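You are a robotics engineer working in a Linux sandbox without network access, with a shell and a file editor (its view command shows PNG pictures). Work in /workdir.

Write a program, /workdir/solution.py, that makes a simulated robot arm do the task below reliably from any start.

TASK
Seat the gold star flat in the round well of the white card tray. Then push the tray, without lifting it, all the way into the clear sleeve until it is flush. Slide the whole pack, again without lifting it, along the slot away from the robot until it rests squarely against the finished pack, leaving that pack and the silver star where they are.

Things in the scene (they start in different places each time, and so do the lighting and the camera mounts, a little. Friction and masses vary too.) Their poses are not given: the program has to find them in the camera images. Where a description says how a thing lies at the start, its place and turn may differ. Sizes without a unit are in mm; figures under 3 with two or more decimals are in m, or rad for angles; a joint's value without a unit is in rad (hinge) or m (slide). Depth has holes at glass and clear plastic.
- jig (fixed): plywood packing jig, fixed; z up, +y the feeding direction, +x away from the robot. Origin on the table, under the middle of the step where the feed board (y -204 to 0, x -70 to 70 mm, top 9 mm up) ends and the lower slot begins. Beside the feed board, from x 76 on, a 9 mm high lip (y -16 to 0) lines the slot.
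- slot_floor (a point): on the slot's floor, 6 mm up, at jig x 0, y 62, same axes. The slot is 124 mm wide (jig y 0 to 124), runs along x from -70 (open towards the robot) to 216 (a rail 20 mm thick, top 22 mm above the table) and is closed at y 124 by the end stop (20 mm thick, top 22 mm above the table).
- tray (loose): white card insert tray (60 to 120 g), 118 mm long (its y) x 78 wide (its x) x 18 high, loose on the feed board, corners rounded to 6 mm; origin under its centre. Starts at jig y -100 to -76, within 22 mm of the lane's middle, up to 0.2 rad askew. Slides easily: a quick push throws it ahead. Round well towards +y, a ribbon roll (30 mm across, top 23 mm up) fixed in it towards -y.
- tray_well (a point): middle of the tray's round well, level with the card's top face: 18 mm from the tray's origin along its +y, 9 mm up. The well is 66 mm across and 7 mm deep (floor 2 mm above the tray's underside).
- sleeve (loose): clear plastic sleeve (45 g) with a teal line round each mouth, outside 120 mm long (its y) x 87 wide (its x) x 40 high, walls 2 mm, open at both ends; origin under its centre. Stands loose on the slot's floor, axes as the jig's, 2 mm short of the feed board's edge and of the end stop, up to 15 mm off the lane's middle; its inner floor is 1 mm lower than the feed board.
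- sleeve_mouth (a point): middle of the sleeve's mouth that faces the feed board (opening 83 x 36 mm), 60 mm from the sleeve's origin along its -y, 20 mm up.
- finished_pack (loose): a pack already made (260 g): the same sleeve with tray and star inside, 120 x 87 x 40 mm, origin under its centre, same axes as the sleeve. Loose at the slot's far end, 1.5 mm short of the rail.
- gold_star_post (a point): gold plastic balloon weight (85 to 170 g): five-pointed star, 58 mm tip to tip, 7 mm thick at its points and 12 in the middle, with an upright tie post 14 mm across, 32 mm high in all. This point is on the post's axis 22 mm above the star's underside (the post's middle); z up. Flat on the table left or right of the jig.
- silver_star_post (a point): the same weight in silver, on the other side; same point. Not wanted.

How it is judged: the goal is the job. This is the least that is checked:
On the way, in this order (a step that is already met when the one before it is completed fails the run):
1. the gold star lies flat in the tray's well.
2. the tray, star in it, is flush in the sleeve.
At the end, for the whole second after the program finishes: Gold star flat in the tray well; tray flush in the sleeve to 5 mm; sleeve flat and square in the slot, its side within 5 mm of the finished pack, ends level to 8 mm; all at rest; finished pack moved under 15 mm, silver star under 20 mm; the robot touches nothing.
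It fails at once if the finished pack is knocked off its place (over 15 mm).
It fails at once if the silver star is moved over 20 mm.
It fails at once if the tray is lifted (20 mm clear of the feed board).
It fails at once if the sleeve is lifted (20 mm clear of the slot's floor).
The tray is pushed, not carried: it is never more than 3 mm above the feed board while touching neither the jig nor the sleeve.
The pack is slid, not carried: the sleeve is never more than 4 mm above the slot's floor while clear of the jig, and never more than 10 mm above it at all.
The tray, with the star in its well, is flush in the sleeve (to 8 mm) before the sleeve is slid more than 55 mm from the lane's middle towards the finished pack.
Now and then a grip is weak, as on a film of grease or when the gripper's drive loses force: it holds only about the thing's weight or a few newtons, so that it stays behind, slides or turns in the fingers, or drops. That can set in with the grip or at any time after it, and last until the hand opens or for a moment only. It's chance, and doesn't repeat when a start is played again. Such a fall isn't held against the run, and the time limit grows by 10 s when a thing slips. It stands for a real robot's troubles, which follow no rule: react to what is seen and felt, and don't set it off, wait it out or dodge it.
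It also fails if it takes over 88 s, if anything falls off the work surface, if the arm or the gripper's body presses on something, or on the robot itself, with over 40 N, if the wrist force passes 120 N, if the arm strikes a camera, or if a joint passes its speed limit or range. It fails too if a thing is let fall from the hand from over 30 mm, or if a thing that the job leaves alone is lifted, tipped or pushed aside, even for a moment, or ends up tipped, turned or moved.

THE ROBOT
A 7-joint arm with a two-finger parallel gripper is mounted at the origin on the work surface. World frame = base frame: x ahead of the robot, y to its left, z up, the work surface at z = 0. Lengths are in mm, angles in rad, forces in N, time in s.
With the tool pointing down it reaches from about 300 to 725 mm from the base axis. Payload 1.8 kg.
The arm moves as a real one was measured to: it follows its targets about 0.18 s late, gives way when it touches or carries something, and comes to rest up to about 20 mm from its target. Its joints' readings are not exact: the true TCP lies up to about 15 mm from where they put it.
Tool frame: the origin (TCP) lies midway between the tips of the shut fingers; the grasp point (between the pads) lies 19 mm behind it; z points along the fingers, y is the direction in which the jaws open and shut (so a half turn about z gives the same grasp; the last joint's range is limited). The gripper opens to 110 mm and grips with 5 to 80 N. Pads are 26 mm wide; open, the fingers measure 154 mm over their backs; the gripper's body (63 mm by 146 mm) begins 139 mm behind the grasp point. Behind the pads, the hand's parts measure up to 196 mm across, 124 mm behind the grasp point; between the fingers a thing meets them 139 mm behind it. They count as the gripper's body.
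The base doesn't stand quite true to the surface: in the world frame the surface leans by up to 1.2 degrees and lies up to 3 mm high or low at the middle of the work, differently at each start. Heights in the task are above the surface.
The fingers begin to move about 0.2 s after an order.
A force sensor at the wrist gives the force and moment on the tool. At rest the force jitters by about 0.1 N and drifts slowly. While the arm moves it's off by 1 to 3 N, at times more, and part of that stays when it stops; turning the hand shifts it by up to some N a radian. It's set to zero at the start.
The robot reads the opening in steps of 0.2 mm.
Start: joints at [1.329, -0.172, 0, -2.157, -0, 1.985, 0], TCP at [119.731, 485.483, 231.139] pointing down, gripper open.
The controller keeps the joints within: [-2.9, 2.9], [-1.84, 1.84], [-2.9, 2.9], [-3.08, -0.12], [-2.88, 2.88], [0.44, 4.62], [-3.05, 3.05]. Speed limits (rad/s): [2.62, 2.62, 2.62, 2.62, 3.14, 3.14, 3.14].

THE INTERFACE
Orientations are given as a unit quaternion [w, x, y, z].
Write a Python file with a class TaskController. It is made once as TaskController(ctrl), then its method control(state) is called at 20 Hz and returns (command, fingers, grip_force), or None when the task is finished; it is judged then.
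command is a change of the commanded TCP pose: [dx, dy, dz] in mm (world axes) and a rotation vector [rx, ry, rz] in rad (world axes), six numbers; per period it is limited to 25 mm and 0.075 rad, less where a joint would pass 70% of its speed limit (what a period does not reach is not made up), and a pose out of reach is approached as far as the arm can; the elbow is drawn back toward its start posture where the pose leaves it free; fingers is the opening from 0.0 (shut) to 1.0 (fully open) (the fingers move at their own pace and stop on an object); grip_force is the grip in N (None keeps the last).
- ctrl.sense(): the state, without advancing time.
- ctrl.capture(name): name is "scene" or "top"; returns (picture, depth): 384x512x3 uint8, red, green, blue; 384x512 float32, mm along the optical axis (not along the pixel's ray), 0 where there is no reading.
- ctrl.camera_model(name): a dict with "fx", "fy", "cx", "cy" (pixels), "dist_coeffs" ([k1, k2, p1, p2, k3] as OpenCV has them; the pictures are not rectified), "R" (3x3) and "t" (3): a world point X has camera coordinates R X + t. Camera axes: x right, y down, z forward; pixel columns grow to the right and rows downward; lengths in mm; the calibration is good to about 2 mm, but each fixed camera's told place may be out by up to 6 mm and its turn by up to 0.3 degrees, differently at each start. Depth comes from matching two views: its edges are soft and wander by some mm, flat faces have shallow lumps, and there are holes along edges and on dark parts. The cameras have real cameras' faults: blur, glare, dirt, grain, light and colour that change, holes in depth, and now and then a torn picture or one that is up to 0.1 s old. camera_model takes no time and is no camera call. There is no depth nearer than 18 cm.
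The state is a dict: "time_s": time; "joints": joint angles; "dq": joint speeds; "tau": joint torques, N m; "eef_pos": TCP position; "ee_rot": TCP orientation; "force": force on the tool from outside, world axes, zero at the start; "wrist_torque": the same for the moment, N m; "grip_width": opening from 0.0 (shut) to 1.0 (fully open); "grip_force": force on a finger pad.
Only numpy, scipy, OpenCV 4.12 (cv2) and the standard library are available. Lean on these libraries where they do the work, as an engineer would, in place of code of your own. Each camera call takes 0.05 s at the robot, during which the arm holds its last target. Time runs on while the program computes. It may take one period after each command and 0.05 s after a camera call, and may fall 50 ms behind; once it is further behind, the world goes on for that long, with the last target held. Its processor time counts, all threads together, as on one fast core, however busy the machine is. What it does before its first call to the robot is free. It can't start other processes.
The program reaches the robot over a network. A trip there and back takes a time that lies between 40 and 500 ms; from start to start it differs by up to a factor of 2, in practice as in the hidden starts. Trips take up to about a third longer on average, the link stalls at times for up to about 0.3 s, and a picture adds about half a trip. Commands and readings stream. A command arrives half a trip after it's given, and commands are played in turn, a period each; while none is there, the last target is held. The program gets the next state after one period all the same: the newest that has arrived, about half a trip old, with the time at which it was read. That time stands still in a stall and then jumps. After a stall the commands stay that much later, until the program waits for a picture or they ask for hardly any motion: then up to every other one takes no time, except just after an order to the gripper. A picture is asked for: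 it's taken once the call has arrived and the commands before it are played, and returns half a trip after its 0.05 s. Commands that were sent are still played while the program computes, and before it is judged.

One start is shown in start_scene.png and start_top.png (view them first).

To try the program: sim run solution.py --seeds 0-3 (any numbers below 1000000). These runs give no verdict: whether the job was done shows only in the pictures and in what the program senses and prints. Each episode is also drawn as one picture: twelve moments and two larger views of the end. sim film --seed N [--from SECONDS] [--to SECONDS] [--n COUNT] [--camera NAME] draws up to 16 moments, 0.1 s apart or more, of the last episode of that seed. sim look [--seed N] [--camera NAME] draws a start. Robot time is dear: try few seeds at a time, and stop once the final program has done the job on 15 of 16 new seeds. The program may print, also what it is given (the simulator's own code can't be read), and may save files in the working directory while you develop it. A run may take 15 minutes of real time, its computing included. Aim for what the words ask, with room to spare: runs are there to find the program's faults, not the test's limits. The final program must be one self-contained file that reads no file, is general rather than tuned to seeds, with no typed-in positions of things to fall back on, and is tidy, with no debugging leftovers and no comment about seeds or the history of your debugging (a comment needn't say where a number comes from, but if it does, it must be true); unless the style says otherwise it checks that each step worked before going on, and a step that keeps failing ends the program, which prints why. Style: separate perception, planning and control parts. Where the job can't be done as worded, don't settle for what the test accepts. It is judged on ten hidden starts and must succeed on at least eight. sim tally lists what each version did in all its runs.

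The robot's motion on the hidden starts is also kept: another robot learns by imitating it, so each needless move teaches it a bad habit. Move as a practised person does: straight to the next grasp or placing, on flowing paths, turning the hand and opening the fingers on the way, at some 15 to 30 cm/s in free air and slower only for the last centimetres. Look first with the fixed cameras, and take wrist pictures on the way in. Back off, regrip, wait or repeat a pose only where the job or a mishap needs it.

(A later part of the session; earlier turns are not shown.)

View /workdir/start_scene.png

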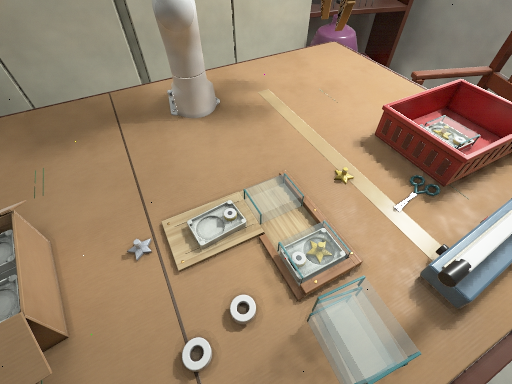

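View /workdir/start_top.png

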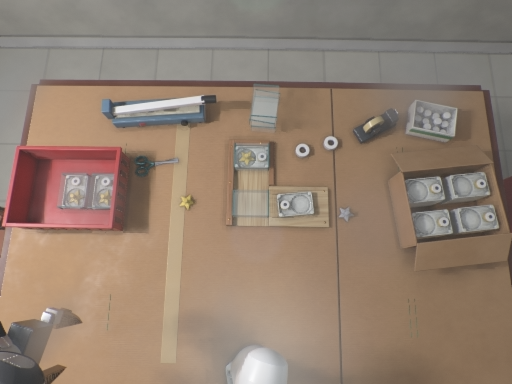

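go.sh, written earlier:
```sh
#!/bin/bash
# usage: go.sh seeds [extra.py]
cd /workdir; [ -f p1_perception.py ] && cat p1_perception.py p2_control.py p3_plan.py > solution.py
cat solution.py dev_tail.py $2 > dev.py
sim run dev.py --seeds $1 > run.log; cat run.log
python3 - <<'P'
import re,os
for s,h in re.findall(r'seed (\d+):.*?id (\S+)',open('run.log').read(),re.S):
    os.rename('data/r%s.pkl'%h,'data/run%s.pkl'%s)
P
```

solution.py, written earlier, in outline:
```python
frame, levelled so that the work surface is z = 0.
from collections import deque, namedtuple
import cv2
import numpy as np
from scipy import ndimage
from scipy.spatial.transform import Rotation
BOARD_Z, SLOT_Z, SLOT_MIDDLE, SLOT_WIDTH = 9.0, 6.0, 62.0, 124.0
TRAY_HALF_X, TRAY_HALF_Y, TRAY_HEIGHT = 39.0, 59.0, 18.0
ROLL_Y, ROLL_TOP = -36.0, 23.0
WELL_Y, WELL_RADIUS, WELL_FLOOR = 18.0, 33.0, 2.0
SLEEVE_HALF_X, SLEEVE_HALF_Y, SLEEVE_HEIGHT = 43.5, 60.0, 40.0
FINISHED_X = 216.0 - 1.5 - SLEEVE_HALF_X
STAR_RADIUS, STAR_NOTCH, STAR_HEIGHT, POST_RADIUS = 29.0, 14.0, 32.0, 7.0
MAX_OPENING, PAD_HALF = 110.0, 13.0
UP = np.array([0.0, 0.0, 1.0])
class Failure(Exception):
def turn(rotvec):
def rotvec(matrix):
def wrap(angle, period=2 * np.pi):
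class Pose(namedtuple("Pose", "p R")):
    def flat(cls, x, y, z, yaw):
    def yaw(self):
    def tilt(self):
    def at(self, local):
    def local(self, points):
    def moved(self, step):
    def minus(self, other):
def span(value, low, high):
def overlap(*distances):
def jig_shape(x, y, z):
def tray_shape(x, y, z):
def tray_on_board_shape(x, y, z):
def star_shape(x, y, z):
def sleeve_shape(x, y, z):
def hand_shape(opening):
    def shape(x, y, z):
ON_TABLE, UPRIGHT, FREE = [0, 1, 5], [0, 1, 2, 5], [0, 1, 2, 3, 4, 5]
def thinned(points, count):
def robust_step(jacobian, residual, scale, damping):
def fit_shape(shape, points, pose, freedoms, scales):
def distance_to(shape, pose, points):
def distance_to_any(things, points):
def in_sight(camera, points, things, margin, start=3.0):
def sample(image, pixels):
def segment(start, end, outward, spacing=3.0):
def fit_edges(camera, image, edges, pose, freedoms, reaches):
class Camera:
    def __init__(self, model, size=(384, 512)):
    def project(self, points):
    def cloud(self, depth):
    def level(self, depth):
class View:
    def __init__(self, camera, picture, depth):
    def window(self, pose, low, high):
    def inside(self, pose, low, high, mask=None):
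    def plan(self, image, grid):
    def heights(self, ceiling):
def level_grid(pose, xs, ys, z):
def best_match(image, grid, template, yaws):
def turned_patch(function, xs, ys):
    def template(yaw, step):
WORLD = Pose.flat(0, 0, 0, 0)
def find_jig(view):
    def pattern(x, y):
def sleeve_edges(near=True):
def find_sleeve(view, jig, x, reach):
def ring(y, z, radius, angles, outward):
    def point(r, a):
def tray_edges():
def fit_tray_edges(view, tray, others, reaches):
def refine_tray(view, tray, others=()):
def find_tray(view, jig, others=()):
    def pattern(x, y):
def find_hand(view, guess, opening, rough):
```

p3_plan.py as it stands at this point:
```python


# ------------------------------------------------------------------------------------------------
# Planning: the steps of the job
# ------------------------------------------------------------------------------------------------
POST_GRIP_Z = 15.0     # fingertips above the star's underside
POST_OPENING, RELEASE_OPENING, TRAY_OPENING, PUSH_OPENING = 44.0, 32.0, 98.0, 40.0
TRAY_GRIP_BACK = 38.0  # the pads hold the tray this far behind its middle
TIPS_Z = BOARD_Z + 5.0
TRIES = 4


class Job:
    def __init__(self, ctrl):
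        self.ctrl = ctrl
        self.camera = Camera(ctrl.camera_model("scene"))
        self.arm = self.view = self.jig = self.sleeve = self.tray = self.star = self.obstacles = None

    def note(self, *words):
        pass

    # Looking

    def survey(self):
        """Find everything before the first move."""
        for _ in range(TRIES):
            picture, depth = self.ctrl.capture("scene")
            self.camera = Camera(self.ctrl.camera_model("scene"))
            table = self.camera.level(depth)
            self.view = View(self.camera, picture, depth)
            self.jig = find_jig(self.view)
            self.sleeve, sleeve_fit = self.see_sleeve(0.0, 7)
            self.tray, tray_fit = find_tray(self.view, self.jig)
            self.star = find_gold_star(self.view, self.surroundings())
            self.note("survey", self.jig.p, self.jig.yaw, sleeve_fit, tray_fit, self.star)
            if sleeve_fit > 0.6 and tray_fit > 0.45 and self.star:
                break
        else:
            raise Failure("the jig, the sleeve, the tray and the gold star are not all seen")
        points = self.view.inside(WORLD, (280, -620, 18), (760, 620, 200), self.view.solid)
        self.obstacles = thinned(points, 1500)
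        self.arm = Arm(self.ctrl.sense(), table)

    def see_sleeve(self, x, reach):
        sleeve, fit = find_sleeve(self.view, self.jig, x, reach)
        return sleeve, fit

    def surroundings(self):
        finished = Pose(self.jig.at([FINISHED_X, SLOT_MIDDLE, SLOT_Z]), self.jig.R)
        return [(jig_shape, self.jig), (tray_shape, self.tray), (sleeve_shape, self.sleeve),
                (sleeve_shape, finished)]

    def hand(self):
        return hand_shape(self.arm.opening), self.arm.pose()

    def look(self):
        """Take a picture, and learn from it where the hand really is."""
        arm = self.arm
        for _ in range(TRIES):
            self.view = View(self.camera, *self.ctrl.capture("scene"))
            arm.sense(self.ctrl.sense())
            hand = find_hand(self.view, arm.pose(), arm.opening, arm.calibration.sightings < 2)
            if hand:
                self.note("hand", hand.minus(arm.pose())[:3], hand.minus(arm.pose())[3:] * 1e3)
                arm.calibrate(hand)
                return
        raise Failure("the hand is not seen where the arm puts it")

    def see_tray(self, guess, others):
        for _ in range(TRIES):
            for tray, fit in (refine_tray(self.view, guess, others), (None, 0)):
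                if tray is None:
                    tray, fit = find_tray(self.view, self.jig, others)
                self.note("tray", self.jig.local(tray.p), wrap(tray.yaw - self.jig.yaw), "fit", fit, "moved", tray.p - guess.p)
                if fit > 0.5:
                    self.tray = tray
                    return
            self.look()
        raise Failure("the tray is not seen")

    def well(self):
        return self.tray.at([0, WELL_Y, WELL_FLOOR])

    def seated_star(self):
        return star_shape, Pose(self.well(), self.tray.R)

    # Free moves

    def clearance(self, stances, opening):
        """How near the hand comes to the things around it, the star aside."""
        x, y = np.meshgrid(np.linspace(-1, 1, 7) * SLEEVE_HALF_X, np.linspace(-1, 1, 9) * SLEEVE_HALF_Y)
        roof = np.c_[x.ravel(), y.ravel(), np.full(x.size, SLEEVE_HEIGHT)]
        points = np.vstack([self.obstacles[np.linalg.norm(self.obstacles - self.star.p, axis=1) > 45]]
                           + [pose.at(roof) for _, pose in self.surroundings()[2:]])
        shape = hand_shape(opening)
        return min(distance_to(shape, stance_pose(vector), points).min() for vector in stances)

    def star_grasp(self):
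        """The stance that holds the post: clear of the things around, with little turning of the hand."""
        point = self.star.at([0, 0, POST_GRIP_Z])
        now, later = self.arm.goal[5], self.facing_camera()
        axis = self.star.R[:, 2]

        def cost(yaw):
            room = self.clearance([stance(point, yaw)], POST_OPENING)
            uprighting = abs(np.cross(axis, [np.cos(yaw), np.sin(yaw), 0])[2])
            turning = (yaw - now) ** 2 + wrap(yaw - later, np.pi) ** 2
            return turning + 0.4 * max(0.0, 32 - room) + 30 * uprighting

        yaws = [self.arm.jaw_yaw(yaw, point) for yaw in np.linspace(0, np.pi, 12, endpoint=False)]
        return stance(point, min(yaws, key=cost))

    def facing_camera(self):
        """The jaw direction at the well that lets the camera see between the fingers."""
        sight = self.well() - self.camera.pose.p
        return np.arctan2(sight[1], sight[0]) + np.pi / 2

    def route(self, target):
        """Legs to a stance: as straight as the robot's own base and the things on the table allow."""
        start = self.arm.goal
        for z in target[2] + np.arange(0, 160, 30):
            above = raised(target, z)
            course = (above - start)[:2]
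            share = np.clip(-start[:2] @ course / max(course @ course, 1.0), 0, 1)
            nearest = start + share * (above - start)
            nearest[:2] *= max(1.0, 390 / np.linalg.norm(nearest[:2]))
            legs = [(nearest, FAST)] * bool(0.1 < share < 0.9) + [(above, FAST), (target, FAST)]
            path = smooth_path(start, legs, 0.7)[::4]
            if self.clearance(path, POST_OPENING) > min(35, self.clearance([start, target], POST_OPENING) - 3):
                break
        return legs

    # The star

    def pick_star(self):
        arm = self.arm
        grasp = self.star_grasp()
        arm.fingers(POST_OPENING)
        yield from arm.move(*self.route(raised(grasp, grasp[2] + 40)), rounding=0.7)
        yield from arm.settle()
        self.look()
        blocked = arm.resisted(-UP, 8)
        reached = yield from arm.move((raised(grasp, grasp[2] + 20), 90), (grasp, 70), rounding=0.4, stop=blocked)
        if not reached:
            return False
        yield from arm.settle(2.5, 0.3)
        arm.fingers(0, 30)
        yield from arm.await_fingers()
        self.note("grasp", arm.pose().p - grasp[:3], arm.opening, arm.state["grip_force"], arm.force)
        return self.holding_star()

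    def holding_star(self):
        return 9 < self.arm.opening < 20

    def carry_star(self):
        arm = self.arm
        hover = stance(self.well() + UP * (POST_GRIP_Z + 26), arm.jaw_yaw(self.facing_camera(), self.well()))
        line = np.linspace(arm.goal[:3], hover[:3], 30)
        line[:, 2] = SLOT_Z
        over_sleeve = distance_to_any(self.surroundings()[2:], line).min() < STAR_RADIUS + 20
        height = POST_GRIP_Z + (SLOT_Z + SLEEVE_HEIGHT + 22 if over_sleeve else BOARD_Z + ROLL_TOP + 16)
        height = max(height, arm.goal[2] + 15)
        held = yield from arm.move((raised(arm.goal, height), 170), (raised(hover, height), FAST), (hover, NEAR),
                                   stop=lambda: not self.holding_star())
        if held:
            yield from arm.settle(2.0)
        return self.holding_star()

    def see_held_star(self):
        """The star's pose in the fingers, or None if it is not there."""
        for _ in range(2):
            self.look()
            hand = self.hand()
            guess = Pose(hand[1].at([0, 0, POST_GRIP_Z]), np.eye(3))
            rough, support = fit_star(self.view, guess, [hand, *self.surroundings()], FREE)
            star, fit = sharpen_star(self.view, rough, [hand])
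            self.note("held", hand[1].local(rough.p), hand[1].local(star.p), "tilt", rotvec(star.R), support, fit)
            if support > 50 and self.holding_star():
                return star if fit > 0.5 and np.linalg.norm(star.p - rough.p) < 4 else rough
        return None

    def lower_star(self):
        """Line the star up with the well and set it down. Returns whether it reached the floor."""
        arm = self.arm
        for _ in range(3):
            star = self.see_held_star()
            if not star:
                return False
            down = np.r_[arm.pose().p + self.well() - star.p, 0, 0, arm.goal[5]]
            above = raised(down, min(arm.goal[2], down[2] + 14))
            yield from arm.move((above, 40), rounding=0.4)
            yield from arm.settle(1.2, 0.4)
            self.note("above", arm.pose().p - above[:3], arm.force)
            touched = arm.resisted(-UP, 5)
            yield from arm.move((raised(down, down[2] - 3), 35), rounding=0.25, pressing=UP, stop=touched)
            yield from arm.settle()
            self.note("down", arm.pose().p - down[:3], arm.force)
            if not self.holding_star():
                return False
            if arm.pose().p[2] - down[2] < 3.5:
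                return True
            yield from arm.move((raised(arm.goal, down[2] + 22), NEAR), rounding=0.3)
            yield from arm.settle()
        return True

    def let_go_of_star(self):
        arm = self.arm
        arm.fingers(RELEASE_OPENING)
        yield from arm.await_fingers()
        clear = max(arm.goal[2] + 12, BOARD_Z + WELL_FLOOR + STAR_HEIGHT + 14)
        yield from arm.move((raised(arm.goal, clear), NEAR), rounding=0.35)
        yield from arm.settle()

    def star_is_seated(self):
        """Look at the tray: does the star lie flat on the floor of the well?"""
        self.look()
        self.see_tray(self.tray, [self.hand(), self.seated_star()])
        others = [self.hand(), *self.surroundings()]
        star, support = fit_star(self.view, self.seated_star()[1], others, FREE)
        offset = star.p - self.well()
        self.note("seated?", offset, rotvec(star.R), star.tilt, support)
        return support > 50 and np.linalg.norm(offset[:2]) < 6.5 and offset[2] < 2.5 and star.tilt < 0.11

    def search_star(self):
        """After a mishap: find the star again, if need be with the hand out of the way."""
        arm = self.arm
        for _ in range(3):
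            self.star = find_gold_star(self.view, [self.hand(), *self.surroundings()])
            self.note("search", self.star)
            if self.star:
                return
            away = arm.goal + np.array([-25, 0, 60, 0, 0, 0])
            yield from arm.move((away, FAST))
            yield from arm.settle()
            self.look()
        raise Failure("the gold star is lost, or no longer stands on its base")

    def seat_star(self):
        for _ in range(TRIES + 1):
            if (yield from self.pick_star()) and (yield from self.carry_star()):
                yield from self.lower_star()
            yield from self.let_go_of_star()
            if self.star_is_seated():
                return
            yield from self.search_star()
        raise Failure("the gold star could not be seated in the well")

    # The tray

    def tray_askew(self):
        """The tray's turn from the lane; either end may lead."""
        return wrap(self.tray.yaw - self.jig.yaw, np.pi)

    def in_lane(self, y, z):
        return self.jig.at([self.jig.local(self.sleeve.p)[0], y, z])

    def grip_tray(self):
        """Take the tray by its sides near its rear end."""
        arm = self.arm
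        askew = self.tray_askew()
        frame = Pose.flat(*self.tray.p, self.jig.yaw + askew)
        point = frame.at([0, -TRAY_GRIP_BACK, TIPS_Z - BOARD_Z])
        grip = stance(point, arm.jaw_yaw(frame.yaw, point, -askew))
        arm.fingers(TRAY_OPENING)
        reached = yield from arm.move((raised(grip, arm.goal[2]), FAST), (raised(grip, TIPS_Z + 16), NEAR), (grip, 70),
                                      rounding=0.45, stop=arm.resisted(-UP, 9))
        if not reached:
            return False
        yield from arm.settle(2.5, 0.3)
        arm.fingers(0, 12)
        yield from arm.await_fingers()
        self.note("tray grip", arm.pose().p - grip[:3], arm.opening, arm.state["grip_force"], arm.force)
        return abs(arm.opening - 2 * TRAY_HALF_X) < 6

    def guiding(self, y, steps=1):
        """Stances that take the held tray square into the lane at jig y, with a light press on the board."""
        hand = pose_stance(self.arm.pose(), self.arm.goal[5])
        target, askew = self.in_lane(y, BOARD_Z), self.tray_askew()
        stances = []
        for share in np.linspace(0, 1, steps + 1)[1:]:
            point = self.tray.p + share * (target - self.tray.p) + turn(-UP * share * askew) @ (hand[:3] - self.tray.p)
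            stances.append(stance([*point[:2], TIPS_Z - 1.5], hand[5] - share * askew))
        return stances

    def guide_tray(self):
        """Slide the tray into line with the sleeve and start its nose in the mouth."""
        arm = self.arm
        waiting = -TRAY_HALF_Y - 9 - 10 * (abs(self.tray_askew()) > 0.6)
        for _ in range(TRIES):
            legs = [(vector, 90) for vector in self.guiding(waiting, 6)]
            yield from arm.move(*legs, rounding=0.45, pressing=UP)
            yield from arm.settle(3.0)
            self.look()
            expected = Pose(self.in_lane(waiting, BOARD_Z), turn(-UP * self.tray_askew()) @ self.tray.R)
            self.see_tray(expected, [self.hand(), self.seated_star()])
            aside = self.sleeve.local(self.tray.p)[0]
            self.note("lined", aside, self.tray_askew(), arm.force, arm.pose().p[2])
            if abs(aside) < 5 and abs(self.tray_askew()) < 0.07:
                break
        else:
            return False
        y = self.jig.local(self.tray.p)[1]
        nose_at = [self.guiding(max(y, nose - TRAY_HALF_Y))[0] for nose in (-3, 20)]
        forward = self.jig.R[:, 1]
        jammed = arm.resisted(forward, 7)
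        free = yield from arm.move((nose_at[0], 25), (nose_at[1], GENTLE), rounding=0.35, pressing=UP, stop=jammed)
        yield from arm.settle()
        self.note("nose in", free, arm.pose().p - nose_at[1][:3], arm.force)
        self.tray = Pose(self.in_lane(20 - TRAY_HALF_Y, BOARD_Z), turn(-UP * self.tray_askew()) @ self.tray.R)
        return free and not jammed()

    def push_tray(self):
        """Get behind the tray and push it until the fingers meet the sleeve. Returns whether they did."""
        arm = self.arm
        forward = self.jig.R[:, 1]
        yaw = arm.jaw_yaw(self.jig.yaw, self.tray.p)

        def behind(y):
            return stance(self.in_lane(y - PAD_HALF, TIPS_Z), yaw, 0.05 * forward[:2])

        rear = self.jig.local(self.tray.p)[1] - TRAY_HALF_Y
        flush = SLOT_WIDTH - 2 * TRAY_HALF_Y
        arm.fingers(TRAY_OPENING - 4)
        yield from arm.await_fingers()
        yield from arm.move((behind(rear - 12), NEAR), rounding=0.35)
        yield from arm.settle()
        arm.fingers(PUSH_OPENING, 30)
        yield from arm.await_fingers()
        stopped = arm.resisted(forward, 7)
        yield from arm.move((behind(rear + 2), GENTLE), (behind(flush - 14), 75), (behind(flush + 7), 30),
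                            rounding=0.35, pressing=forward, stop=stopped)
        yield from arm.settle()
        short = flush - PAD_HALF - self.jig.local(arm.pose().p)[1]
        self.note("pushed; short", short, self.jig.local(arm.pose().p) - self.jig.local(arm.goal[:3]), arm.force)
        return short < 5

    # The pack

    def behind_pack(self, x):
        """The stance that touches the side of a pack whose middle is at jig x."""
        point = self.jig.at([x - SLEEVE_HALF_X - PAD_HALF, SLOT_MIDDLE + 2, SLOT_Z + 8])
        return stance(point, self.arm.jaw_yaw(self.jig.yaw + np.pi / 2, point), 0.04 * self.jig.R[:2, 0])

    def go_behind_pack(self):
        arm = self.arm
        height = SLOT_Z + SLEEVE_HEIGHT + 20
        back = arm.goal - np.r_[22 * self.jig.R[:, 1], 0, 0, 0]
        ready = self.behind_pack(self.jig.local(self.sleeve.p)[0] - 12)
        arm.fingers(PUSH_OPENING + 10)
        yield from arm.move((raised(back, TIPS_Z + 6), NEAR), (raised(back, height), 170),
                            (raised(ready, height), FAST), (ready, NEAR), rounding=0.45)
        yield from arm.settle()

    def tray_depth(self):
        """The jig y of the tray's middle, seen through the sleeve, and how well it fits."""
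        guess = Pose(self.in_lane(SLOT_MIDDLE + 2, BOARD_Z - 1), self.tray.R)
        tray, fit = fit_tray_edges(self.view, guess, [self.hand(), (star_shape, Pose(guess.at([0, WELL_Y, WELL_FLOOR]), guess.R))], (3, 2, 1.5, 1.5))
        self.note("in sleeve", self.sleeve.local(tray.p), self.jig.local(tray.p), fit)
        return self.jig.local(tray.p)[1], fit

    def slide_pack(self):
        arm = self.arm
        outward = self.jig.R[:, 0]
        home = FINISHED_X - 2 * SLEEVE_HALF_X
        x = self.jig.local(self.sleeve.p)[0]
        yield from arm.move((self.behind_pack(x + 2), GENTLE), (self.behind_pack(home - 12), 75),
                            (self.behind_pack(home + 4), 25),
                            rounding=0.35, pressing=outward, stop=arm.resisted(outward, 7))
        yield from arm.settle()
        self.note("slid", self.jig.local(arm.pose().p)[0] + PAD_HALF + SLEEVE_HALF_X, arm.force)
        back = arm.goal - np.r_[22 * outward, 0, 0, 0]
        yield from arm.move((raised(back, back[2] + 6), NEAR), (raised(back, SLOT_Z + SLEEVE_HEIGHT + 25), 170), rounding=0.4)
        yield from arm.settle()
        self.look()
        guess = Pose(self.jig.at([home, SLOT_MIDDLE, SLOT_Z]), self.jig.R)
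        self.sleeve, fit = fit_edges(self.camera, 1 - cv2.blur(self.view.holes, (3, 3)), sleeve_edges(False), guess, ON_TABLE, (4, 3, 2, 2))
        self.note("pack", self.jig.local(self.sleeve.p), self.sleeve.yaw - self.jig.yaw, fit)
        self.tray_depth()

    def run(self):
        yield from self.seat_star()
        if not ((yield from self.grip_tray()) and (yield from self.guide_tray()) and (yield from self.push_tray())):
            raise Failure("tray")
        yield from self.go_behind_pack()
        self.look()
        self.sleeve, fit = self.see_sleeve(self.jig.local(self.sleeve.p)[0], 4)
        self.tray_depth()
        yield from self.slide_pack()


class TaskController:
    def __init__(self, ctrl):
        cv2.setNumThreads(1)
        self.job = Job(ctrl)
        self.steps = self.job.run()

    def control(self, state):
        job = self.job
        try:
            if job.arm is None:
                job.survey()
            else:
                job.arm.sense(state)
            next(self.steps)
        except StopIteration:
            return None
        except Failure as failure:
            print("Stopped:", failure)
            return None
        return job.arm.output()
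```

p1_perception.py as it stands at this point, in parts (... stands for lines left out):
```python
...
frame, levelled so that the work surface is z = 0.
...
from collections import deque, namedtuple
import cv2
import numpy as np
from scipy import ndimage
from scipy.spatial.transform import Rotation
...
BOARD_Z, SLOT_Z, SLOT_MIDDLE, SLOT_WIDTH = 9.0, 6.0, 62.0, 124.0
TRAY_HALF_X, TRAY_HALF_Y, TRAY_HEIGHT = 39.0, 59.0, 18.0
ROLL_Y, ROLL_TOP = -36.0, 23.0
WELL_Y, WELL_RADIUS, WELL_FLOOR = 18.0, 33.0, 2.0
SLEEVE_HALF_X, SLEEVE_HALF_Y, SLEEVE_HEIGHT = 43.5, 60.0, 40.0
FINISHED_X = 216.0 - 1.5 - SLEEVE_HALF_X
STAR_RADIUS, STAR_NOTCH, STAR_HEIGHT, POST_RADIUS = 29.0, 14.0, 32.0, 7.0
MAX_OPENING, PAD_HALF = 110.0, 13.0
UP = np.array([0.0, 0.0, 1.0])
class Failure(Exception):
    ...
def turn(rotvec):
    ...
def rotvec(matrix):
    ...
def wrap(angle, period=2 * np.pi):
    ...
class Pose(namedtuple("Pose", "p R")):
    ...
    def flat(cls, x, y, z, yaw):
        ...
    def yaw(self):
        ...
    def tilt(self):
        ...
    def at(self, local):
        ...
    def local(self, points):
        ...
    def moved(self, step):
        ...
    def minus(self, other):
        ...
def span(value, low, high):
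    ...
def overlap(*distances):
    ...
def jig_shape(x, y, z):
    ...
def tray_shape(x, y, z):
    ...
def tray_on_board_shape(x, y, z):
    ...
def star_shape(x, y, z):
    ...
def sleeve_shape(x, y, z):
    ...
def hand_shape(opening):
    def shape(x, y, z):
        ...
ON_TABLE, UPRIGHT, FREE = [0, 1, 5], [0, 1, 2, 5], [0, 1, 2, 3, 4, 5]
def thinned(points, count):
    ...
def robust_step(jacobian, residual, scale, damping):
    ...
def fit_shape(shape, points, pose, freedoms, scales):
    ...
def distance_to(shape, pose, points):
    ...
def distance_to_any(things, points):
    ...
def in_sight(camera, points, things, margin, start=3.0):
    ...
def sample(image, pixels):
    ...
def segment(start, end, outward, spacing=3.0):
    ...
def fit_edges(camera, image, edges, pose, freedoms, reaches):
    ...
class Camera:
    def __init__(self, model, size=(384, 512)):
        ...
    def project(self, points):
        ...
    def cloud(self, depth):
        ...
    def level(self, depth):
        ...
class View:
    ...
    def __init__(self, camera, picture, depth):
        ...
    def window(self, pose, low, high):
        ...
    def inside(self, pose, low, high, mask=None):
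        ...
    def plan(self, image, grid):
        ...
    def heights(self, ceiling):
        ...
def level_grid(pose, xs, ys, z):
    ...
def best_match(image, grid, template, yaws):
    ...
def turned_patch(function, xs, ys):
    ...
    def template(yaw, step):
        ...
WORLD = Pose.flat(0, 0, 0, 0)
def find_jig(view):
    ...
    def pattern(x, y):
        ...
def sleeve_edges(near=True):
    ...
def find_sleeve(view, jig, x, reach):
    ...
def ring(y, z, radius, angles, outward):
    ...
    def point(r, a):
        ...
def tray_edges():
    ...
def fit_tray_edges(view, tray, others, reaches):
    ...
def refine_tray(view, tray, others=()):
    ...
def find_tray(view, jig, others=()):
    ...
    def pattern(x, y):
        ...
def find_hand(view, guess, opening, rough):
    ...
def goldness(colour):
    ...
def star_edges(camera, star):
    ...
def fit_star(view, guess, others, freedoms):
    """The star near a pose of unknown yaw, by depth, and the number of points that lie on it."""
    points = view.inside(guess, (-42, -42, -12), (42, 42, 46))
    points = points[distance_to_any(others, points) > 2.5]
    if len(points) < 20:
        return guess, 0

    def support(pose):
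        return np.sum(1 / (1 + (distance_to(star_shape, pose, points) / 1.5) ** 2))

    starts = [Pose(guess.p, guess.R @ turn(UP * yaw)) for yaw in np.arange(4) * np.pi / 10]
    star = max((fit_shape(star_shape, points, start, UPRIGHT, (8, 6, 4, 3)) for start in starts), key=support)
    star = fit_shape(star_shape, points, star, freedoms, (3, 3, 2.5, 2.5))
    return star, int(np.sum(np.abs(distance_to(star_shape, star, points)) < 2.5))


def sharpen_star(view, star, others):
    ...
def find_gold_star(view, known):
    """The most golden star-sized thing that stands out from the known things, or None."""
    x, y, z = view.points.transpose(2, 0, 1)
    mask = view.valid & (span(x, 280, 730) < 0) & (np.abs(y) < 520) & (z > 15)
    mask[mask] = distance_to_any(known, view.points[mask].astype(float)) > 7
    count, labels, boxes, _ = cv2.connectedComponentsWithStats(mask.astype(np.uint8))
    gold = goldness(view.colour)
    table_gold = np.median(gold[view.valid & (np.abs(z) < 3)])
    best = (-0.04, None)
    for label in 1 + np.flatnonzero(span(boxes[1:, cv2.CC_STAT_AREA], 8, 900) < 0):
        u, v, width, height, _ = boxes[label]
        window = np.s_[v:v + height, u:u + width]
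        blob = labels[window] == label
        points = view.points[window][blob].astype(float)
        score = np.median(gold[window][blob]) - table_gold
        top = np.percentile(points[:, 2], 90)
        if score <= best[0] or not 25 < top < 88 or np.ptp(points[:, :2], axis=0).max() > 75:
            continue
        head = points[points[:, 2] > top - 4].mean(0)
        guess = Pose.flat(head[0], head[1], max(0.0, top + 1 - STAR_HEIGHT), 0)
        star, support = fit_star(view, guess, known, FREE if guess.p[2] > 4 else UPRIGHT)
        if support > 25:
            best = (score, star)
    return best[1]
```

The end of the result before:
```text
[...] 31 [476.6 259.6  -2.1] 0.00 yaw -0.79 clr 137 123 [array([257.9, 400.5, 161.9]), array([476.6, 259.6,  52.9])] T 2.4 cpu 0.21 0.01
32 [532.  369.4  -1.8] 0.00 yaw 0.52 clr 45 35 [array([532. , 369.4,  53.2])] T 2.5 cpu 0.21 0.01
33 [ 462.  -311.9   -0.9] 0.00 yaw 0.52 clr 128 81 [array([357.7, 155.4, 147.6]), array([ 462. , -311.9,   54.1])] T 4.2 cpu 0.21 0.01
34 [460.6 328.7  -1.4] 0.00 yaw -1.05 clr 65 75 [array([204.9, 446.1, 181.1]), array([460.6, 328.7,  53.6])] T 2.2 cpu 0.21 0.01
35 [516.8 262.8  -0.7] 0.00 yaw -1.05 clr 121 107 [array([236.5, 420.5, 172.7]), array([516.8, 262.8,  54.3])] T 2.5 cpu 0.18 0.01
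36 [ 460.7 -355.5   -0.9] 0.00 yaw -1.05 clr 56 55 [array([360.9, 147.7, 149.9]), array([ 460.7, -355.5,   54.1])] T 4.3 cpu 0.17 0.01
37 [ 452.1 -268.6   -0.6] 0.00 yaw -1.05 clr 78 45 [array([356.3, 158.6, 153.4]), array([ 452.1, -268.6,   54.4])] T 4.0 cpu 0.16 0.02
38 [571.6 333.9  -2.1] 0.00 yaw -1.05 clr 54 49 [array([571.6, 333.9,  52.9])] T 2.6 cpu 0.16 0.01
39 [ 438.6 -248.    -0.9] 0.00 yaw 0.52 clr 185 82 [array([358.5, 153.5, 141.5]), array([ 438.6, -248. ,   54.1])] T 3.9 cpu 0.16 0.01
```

```bash
cd /workdir; python3 - <<'E'
s=open('p3_plan.py').read()
s=s.replace("wrap(yaw - later, np.pi) ** 2","(yaw - later) ** 2")
s=s.replace("return np.arctan2(sight[1], sight[0]) + np.pi / 2","return self.arm.jaw_yaw(np.arctan2(sight[1], sight[0]) + np.pi / 2, self.well())")
s=s.replace("arm.jaw_yaw(self.facing_camera(), self.well()))","self.facing_camera())")
open('p3_plan.py','w').write(s)
s=open('p1_perception.py').read()
s=s.replace('''        guess = Pose.flat(head[0], head[1], max(0.0, top + 1 - STAR_HEIGHT), 0)
        star, support = fit_star(view, guess, known, FREE if guess.p[2] > 4 else UPRIGHT)
''','''        star, support = fit_star(view, Pose.flat(*head[:2], top + 1 - STAR_HEIGHT, 0), known, FREE)
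        if star.p[2] < 2.5:
            star, support = fit_star(view, Pose.flat(*head[:2], 0, 0), known, ON_TABLE)
''').replace("start, UPRIGHT, (8, 6, 4, 3)) for start in starts), key=support)","start, upright, (8, 6, 4, 3)) for start in starts), key=support)").replace("    starts = [","    upright = [axis for axis in freedoms if axis in UPRIGHT]\n    starts = [")
open('p1_perception.py','w').write(s)
E
./go.sh 1
```

```text
seed 1: ran (22.96 s, 0.11 s of it while the program computed)
  peaks (forces smoothed over 0.04 s; joint_speed as a share of its limit): {'wrist_N': 7.43, 'joint_speed': 0.43}
  printed:
      0.0 survey [526.97  -7.43   0.  ] 0.111 1.000 0.724 [ 575.64 -326.53    0.      0.  ]
      5.1 hand [ 0.42 10.85 -9.89] [24.33  6.83 -9.6 ]
      6.7 grasp [-0.04  0.98 -0.57] 10.204 29.990 [-0.27  0.26  0.23]
      8.9 hand [-1.9  -0.61  0.88] [ 9.17  9.54 -8.74]
      8.9 held [-1.81 -0.36 14.76] [-1.35 -1.08 14.76] tilt [0.07 0.04 0.26] 129 0.960
     10.0 above [-1.57  0.12  1.49] [-0.67  0.19 -1.39]
     10.8 down [ 0.95 -0.32 -0.3 ] [-2.77  0.68  2.78]
     12.3 hand [0.21 1.69 0.07] [12.91  4.02 -6.27]
     12.3 tray [ -7.1  -81.09   9.  ] -0.020 fit 0.695 moved [ 0.08 -0.1   0.  ]
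     12.3 seated? [ 0.98 -2.12 -1.15] [-0.04 -0.01  0.31] 0.041 212
     14.9 tray grip [-0.09 -0.41  1.24] 75.905 12.010 [-1.01  0.69  1.77]
     16.2 hand [ 2.29 -1.8   0.12] [ 5.59  2.08 -6.04]
     16.2 tray [ -4.04 -76.6    9.  ] -0.009 fit 0.747 moved [ 1.8  -8.45  0.  ]
     16.2 lined 0.532 -0.009 [-0.91 -1.19  1.07] 13.426
     17.6 nose in True [ 1.71 -2.    0.99] [ 0.06 -0.94  1.24]
     21.6 pushed; short 43.645 [  1.29 -18.14  -0.22] [-0.04 -6.34 -0.08]
    Stopped: tray
    id -2710_-3012
seed 1 drawn, picture: /workdir/pics/film_51_1.png
1 run
```

View /workdir/pics/film_51_1.png

```bash
cd /workdir; cat > show.py <<'E'
import sys,pickle
from solution import *
np.set_printoptions(precision=1,suppress=True,linewidth=220)
r=pickle.load(open('data/run%s.pkl'%sys.argv[1],'rb'));jig=Pose(*r['jig'])
t0,t1,n=(float(sys.argv[2]),float(sys.argv[3]),int(sys.argv[4])) if len(sys.argv)>2 else (0,0,1)
for st,g,p,o,c in r['log'][::n]:
    if t0<st['time_s']<t1: print('%.2f'%st['time_s'],jig.local(g[:3]),jig.local(p[:3]),((p-g)[3:]*1e3).round(),'%.1f/%.0f'%(st['grip_width']*110,o),'%.0f'%st['grip_force'],st['force']@jig.R)
cam=Camera(r['m']);cam.level(r['pics'][0]['pic'][1]);ims=[]
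for p in r['pics'][1:]:
    c=cam.project(p['hand'][0]*[1,1,0]+[0,0,25]).astype(int)+50
    im=cv2.copyMakeBorder(p['pic'][0][...,::-1],100,100,100,100,0)[c[1]:c[1]+100,c[0]-10:c[0]+110]
    im=cv2.resize(im,None,fx=4,fy=4,interpolation=cv2.INTER_CUBIC);cv2.putText(im,'%.1f'%p['st']['time_s'],(5,20),0,.7,(255,255,255),2);ims.append(im)
ims+=[ims[0]*0]*(-len(ims)%4)
cv2.imwrite('o0.png',np.vstack([np.hstack(ims[i:i+4]) for i in range(0,len(ims),4)]))
E
python3 show.py 1 4 30 3
```

View /workdir/o0.png

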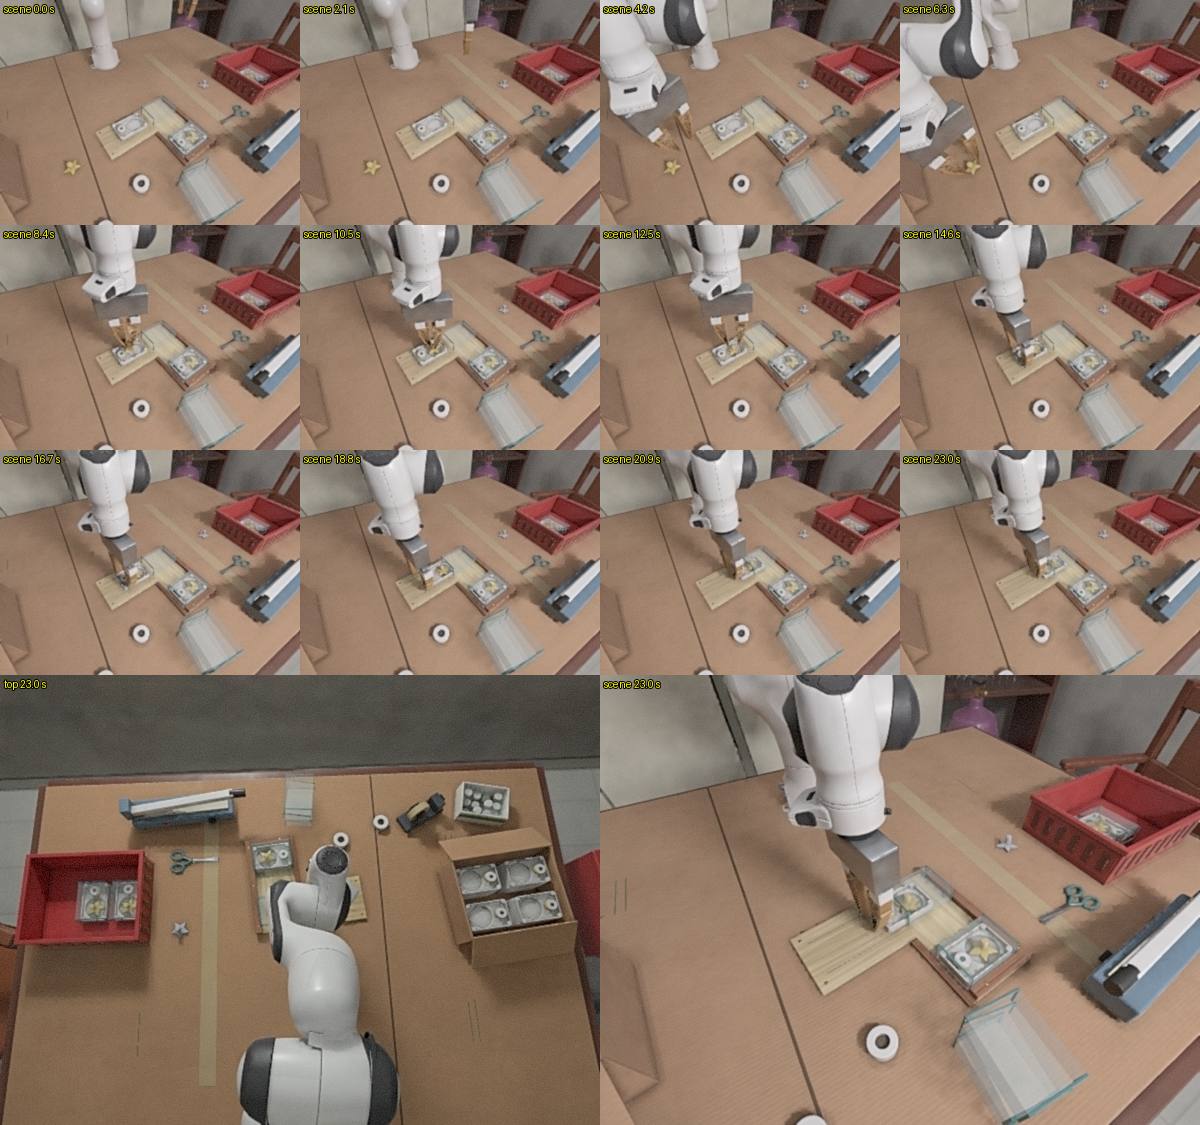

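```text
4.14 [   6.7 -303.    58.7] [ -12.2 -251.    72.2] [-5.  4. 35.] 44.0/44 0 [0.4 0.5 0.8]
4.30 [  11.7 -318.3   55.8] [  -0.3 -286.3   64.9] [-5.  5. 18.] 44.0/44 0 [ 1.  -0.8 -0.2]
4.45 [  13.1 -322.3   55. ] [   6.8 -310.2   57.4] [-6.  5.  3.] 44.0/44 0 [-0.1 -1.1  0.3]
4.59 [  13.1 -322.5   55. ] [   9.  -320.3   52.4] [-5.  5. -5.] 44.0/44 0 [-0.1 -1.1 -0.1]
4.74 [  13.1 -322.5   55. ] [  10.4 -320.4   50.8] [ 1.  2. -7.] 44.0/44 0 [ 0.1 -0.1  0. ]
4.89 [  14.6 -312.1   45.2] [  14.3 -309.3   41. ] [ 6. -1.  6.] 44.0/44 0 [-0.1  0.1  0. ]
5.22 [  14.2 -314.9   42.3] [  14.7 -309.8   42.1] [11. -0.  8.] 44.0/44 0 [-0.2  0.2  0.2]
5.38 [  13.4 -320.7   34. ] [  14.8 -310.1   42.4] [18.  4.  8.] 44.0/44 0 [-0.4  0.2  0.1]
5.53 [  13.1 -322.5   23.8] [  14.9 -315.4   40.9] [10.  1.  9.] 44.0/44 0 [0.2 0.  0.9]
5.67 [  13.1 -322.5   16.5] [  14.6 -321.5   34.4] [ 1. -5. 12.] 44.0/44 0 [-0.1 -0.1  0.2]
5.83 [  13.1 -322.5   15. ] [  13.5 -322.6   24.8] [ 1. -4.  6.] 44.0/44 0 [-0.6 -0.1 -0.3]
5.97 [  13.1 -322.5   15. ] [  13.  -321.7   18.2] [ 2. -1.  3.] 44.0/44 0 [-0.8 -0.1 -0.6]
6.12 [  13.1 -322.5   15. ] [  13.3 -320.4   16.7] [ 4. -1.  1.] 44.0/44 0 [-0.1  0.1 -0.1]
6.28 [  13.1 -322.5   15. ] [  13.4 -320.5   15.8] [ 4. -0.  1.] 44.0/0 0 [-0.3  0.1 -0.2]
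6.42 [  13.1 -322.5   15. ] [  13.3 -320.8   15.2] [ 3. -0.  0.] 44.0/0 0 [-0.1  0.2  0.2]
6.58 [  13.1 -322.5   15. ] [  13.2 -321.3   14.6] [2. 0. 0.] 12.7/0 2 [-0.1 -1.3  0.3]
6.72 [  13.1 -322.5   15.1] [  13.2 -321.5   14.4] [ 2. -0. -0.] 10.2/0 30 [-0.2  0.   0.4]
6.88 [  13.1 -322.5   18.9] [  13.2 -321.5   14.4] [1. 0. 0.] 10.2/0 30 [-0.2  0.4  0. ]
7.03 [  13.1 -322.1   33.4] [  13.3 -321.5   14.6] [2. 0. 2.] 10.2/0 30 [-0.4  0.1 -1.4]
7.17 [  12.5 -314.6   52.3] [  13.  -320.8   18.3] [ 3.  1. 28.] 10.2/0 30 [-0.7  0.4 -2.9]
7.33 [  10.6 -290.1   61.7] [  12.7 -319.1   33.5] [  4.   4. 104.] 10.2/0 30 [-1.2 -1.1 -1.9]
7.48 [   7.8 -253.1   63. ] [  13.9 -310.5   53.7] [ -6.  -2. 163.] 10.2/0 30 [ 0.1 -2.1 -0. ]
7.62 [   4.8 -214.3   63. ] [  12.3 -285.4   63.1] [-13.  -3. 180.] 10.2/0 30 [-1.8 -1.1 -0.9]
7.78 [   1.8 -175.4   63. ] [  11.3 -243.9   64.9] [-14.  -4. 170.] 10.2/0 30 [-0.9 -1.4 -0.2]
7.93 [  -1.1 -136.5   63. ] [   9.2 -202.3   63.7] [-11.  -4. 171.] 10.2/0 30 [-0.6 -0.5 -0.6]
8.07 [ -4.  -99.   62.3] [   5.9 -164.9   62.6] [-10.  -2. 174.] 10.2/0 30 [-1.8  1.1 -1. ]
8.23 [ -6.  -72.6  58.4] [   1.9 -123.9   62.2] [ -8.  -0. 124.] 10.2/0 30 [-1.   1.1 -2.3]
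8.38 [ -6.7 -63.6  53.6] [ -1.2 -90.3  60.8] [-7.  1. 51.] 10.2/0 30 [-0.6  1.5  0.4]
8.53 [ -6.8 -63.   52. ] [ -4.1 -67.8  55.6] [-5.  2.  3.] 10.2/0 30 [-1.1  2.2 -1.4]
8.68 [ -6.8 -63.   52. ] [ -6.8 -64.7  51.8] [-4.  4. -1.] 10.2/0 30 [-0.8  0.2 -1.9]
9.00 [ -8.1 -63.4  51.8] [ -8.6 -65.   51.7] [-4.  4. -1.] 10.2/0 30 [-0.5  0.2 -1.3]
9.15 [ -7.4 -63.8  47.7] [ -8.6 -65.   51.6] [-3.  5. -1.] 10.2/0 30 [-0.4  0.3 -1.3]
9.30 [ -6.4 -64.3  42.4] [ -8.3 -65.   50.8] [-2.  4. -1.] 10.2/0 30 [-0.4  0.5 -1.1]
9.45 [ -6.  -64.6  39.9] [ -7.4 -65.1  47.7] [-2. -0. -0.] 10.2/0 30 [-0.7  0.5 -1.2]
9.60 [ -6.  -64.6  39.8] [ -7.  -65.   43.6] [-2. -1.  0.] 10.2/0 30 [-0.5  0.5 -1.4]
9.76 [ -6.  -64.6  39.8] [ -7.4 -64.7  41.7] [-2.  0.  0.] 10.2/0 30 [-0.6  0.3 -1.3]
9.91 [ -6.  -64.6  39.8] [ -7.5 -64.5  41.4] [-1.  1.  1.] 10.2/0 30 [-0.6  0.2 -1.3]
10.05 [ -6.  -64.6  39. ] [ -7.6 -64.2  41.1] [-1.  1.  1.] 10.2/0 30 [-0.5  0.4 -1.1]
10.20 [ -6.  -64.6  34.5] [ -7.8 -64.   40.7] [-0.  2.  1.] 10.2/0 30 [-0.4  0.1 -1. ]
10.35 [ -6.  -64.6  29.3] [ -7.7 -64.   38.8] [-0.  3.  1.] 10.2/0 30 [-0.6  0.  -0.9]
10.50 [ -6.  -64.6  24.3] [ -6.1 -64.6  34.3] [-1. -0.  1.] 10.2/0 30 [-0.2  0.2 -1.5]
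10.65 [ -6.  -64.6  22.8] [ -5.1 -65.   29. ] [-1. -2.  1.] 10.2/0 30 [-0.4  0.2 -1.5]
10.80 [ -6.  -64.6  22.8] [ -5.1 -64.9  25.4] [-1. -1.  1.] 10.2/0 30 [-3.5  0.5  3.6]
10.96 [ -6.  -64.6  22.8] [ -5.1 -65.   25.5] [-1. -1.  1.] 10.2/32 30 [-2.5  0.8  2.9]
11.11 [ -6.  -64.6  22.8] [ -5.1 -65.   25.4] [-1. -1.  1.] 10.2/32 30 [-2.6  0.8  3.1]
11.25 [ -6.  -64.6  22.8] [ -4.8 -64.8  25.5] [-0. -2.  1.] 28.4/32 0 [-0.4  0.3  0.2]
11.40 [ -6.  -64.6  26.5] [ -4.4 -64.6  25.5] [-0. -3.  1.] 31.9/32 0 [-0.4  0.2  0.1]
11.56 [ -6.  -64.6  42.1] [ -4.3 -64.5  25.6] [-0. -3.  1.] 32.1/32 0 [-0.5  0.1 -0.3]
11.70 [ -6.  -64.6  55.1] [ -5.2 -63.9  30. ] [ 1. -1.  1.] 32.1/32 0 [-1.   0.2 -1.7]
11.85 [ -6.  -64.6  57. ] [ -6.4 -63.   44.5] [3. 3. 2.] 32.1/32 0 [-1.1  0.3  1.2]
12.00 [ -6.  -64.6  57. ] [ -5.2 -63.4  54.9] [ 3. -1.  2.] 32.1/32 0 [ 0.  -0.4  0.5]
12.34 [ -5.8 -64.1  57.1] [ -4.6 -63.3  56.5] [ 2. -3.  8.] 32.1/98 0 [-0.5  0.1 -0.1]
12.48 [ -5.9 -67.6  57.1] [ -4.7 -63.4  56.5] [ 2. -3. 78.] 32.1/98 0 [-0.6  0.2  0.1]
12.64 [ -6.2 -75.2  57.1] [ -5.2 -64.3  56.4] [  2.  -2. 193.] 49.0/98 0 [-0.4  0.6  0.3]
12.78 [ -6.5 -83.8  57.1] [ -6.2 -68.4  57. ] [  3.  -1. 239.] 92.8/98 0 [-0.8  0.2  0.5]
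12.93 [ -6.9 -92.4  57.1] [ -7.1 -76.5  58.2] [  1.  -2. 236.] 97.8/98 0 [0.5 0.6 0.9]
13.08 [  -7.2 -101.1   57.1] [ -7.9 -85.7  58.9] [ -1.  -1. 236.] 98.1/98 0 [-0.8  1.5 -0.1]
13.24 [  -7.5 -109.6   57. ] [ -8.6 -95.5  58.8] [ -3.  -0. 227.] 98.1/98 0 [0.4 0.8 0.2]
13.38 [  -7.8 -116.5   53.1] [  -9.2 -104.2   58.5] [ -6.   1. 204.] 98.1/98 0 [-0.6  1.3 -0.5]
13.53 [  -7.9 -119.    39.8] [  -9.6 -113.    57.7] [-9.  2. 96.] 98.1/98 0 [-0.8  0.6  0.2]
13.68 [  -7.9 -119.1   25.2] [ -10.1 -118.3   51.9] [-10.   4.  15.] 98.1/98 0 [-0.4 -0.1  0.4]
13.84 [  -7.9 -119.1   16.6] [  -7.6 -120.8   37.8] [-11.  -1.   6.] 98.1/98 0 [-0.   0.4 -0.7]
13.98 [  -7.9 -119.1   14.1] [  -7.6 -121.1   24.7] [-12.   2.   6.] 98.1/98 0 [-0.4  0.9  0.1]
14.14 [  -7.9 -119.1   14. ] [  -8.5 -120.8   16.8] [-12.   5.   6.] 98.1/98 0 [-0.5  0.7 -0.3]
14.28 [  -7.9 -119.1   14. ] [  -8.9 -120.8   15.7] [-11.   6.   5.] 98.1/98 0 [-0.2  0.8  0.4]
14.43 [  -7.9 -119.1   14. ] [  -8.9 -121.    15.7] [-10.   6.   5.] 98.1/0 0 [-0.4  0.7 -0.1]
14.58 [  -7.9 -119.1   14. ] [  -8.5 -120.5   15.6] [-7.  4.  2.] 98.1/0 0 [-0.7  0.9 -0. ]
14.73 [  -7.9 -119.1   14. ] [  -8.1 -119.8   15.5] [-4.  3. -1.] 97.6/0 0 [-0.6  0.8  0.1]
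14.88 [  -7.9 -119.1   14. ] [  -8.  -119.5   15.3] [-2.  2. -2.] 75.9/0 12 [-0.9  0.8  1.8]
15.04 [  -7.6 -117.8   13.7] [  -8.  -119.5   15.2] [-2.  2. -4.] 75.9/0 12 [-0.6  0.8  1. ]
15.18 [  -6.2 -111.7   12.8] [  -8.  -119.4   15.2] [ -2.   2. -12.] 75.9/0 12 [-0.9  0.3  1. ]
15.33 [  -5.1 -106.9   12.5] [  -7.9 -117.5   14.5] [ -1.   2. -17.] 75.9/0 12 [-1.4 -1.   0.3]
15.48 [  -5.  -106.4   12.5] [  -6.7 -111.8   13.3] [ 0.  1. -7.] 76.2/0 12 [-1.5 -1.4  2.3]
15.63 [  -5.  -106.4   12.5] [  -5.6 -109.5   13.4] [ 1. -0. -2.] 76.2/0 12 [-1.  -0.8  0.6]
15.79 [  -5.  -106.4   12.5] [  -5.5 -109.4   13.4] [ 1. -0. -2.] 76.2/0 12 [-0.9 -1.1  0.8]
15.94 [  -5.  -106.4   12.5] [  -5.5 -109.3   13.4] [ 1. -0. -2.] 76.2/0 12 [-0.9 -1.1  1. ]
16.27 [  -4.1 -106.7   12.6] [  -4.1 -109.4   13.4] [ 2. -1. -1.] 76.2/0 12 [-1.2 -1.   1.1]
16.43 [  -4.3 -103.7   12.5] [  -4.  -109.1   13.4] [ 3. -1. -3.] 76.2/0 12 [-1.  -1.5  1.2]
16.57 [ -4.5 -99.9  12.5] [  -3.6 -107.8   13.4] [ 3. -2. -2.] 76.2/0 12 [-1.2 -1.6  1.3]
16.72 [ -4.7 -95.9  12.5] [  -2.8 -104.4   13.4] [ 2. -3.  5.] 76.2/0 12 [-0.7 -1.2  1.5]
16.88 [ -4.8 -89.7  12.5] [  -2.3 -100.4   13.5] [ 2. -4.  9.] 76.2/0 12 [-0.5 -1.4  1.2]
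17.02 [ -4.8 -82.3  12.5] [ -2.2 -96.6  13.5] [ 2. -5. 10.] 76.2/0 12 [-0.2 -1.7  1.4]
17.17 [ -4.8 -75.2  12.5] [ -2.5 -90.6  13.5] [ 2. -6.  7.] 76.2/0 12 [-0.1 -1.4  1.3]
17.32 [ -4.8 -72.2  12.5] [ -2.8 -82.7  13.5] [ 3. -6.  5.] 76.2/0 12 [-0.4 -1.7  0.5]
17.47 [ -4.8 -72.1  12.5] [ -3.2 -76.3  13.5] [ 3. -5.  4.] 76.2/0 12 [ 0.  -0.9  1.2]
17.62 [ -4.8 -72.1  12.5] [ -3.4 -74.1  13.5] [ 4. -5.  5.] 76.2/94 12 [-0.1 -1.   1.1]
17.77 [ -4.8 -72.1  12.5] [ -3.4 -74.1  13.5] [ 4. -6.  5.] 76.2/94 12 [-0.1 -1.1  1.2]
17.92 [ -4.8 -72.1  12.5] [ -3.7 -73.8  13.3] [ 4. -6.  4.] 86.1/94 0 [0.1 0.6 0.3]
18.07 [ -4.8 -73.4  12.5] [ -6.2 -71.8  11.5] [ 4. -1.  2.] 93.8/94 0 [-0.1  1.   0.3]
18.22 [ -4.8 -85.3  12.9] [ -7.1 -70.9  10.7] [-7. -1.  3.] 94.1/94 0 [-0.4  0.7  0. ]
18.37 [  -4.9 -104.5   13.5] [ -7.5 -72.5  10.9] [-25.  -3.   2.] 94.1/94 0 [-0.1  1.7 -0.1]
18.52 [  -4.9 -119.7   13.9] [ -8.1 -84.1  12.7] [-25.  -1.   0.] 94.1/94 0 [-0.6  1.6  0.7]
18.67 [  -4.9 -123.    14. ] [  -7.9 -103.2   14.6] [-10.   1.  -3.] 94.1/94 0 [-0.2 -0.3  0.2]
18.82 [  -4.9 -123.    14. ] [  -7.7 -117.3   15. ] [-2. -1. -8.] 94.1/94 0 [-0.6 -1.   0.1]
18.97 [  -4.9 -123.    14. ] [  -8.  -119.3   14.6] [-2. -1. -9.] 94.1/40 0 [-0.3  0.8 -0. ]
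19.12 [  -4.9 -123.    14. ] [  -7.9 -119.3   14.5] [-2. -1. -7.] 94.1/40 0 [-0.7  0.5 -0.2]
19.27 [  -4.9 -123.    14. ] [  -7.2 -119.6   14.5] [-2. -2. -5.] 79.9/40 0 [-0.3  0.4  0. ]
19.43 [  -4.9 -123.    14. ] [  -6.3 -119.9   14.3] [-2. -2. -3.] 42.8/40 0 [-0.2  0.5  0.1]
19.57 [  -4.9 -121.6   14. ] [  -5.5 -120.2   14.2] [-2. -1. -1.] 40.1/40 0 [-0.3  0.7 -0. ]
19.72 [  -4.9 -115.5   14. ] [  -4.9 -120.4   14. ] [-2. -1. -0.] 40.1/40 0 [-0.4  0.6  0.1]
19.87 [  -4.9 -107.    14. ] [  -4.6 -119.6   14. ] [-2. -1.  1.] 40.1/40 0 [-0.5  0.1 -0. ]
20.02 [ -4.9 -96.3  14. ] [  -3.6 -114.1   13.4] [-1.  0.  5.] 40.1/40 0 [-0.6  0.4 -0.1]
20.17 [ -4.9 -85.   14. ] [  -2.2 -106.5   13. ] [-1. -1.  5.] 40.1/40 1 [-0.7 -1.1  0.9]
20.32 [ -4.9 -73.8  14. ] [ -1.9 -97.2  13.1] [-1. -2.  4.] 40.1/40 2 [-1.3 -3.4 -0.1]
20.48 [ -4.9 -62.5  14. ] [ -2.  -91.4  13.4] [-5. -6.  0.] 40.1/40 2 [-0.7 -4.3 -0.2]
20.62 [ -4.9 -51.3  14. ] [ -2.6 -82.5  13.5] [-5. -5.  0.] 40.1/40 2 [-1.5 -4.3 -0.1]
20.77 [ -4.9 -40.   14. ] [ -2.5 -70.4  14.1] [-6. -6.  1.] 40.1/40 5 [-1.9 -6.8  0.3]
20.93 [ -4.9 -32.5  14. ] [ -3.5 -63.3  14. ] [-11.  -6.  -0.] 40.1/40 4 [-1.3 -7.2  0.1]
21.07 [ -4.9 -32.5  14. ] [ -3.5 -55.2  13.8] [-11.  -7.  -1.] 40.1/40 4 [-1.7 -6.3  0.3]
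21.22 [ -4.9 -32.5  14. ] [ -3.6 -50.8  13.7] [-11.  -7.   2.] 40.1/40 4 [-0.8 -6.1  0.1]
21.37 [ -4.9 -32.5  14. ] [ -3.6 -50.7  13.7] [-11.  -7.   2.] 40.1/40 3 [-0.5 -6.3  0.1]
21.52 [ -4.9 -32.5  14. ] [ -3.6 -50.6  13.8] [-11.  -8.   2.] 40.1/40 3 [-0.8 -6.3 -0. ]
```

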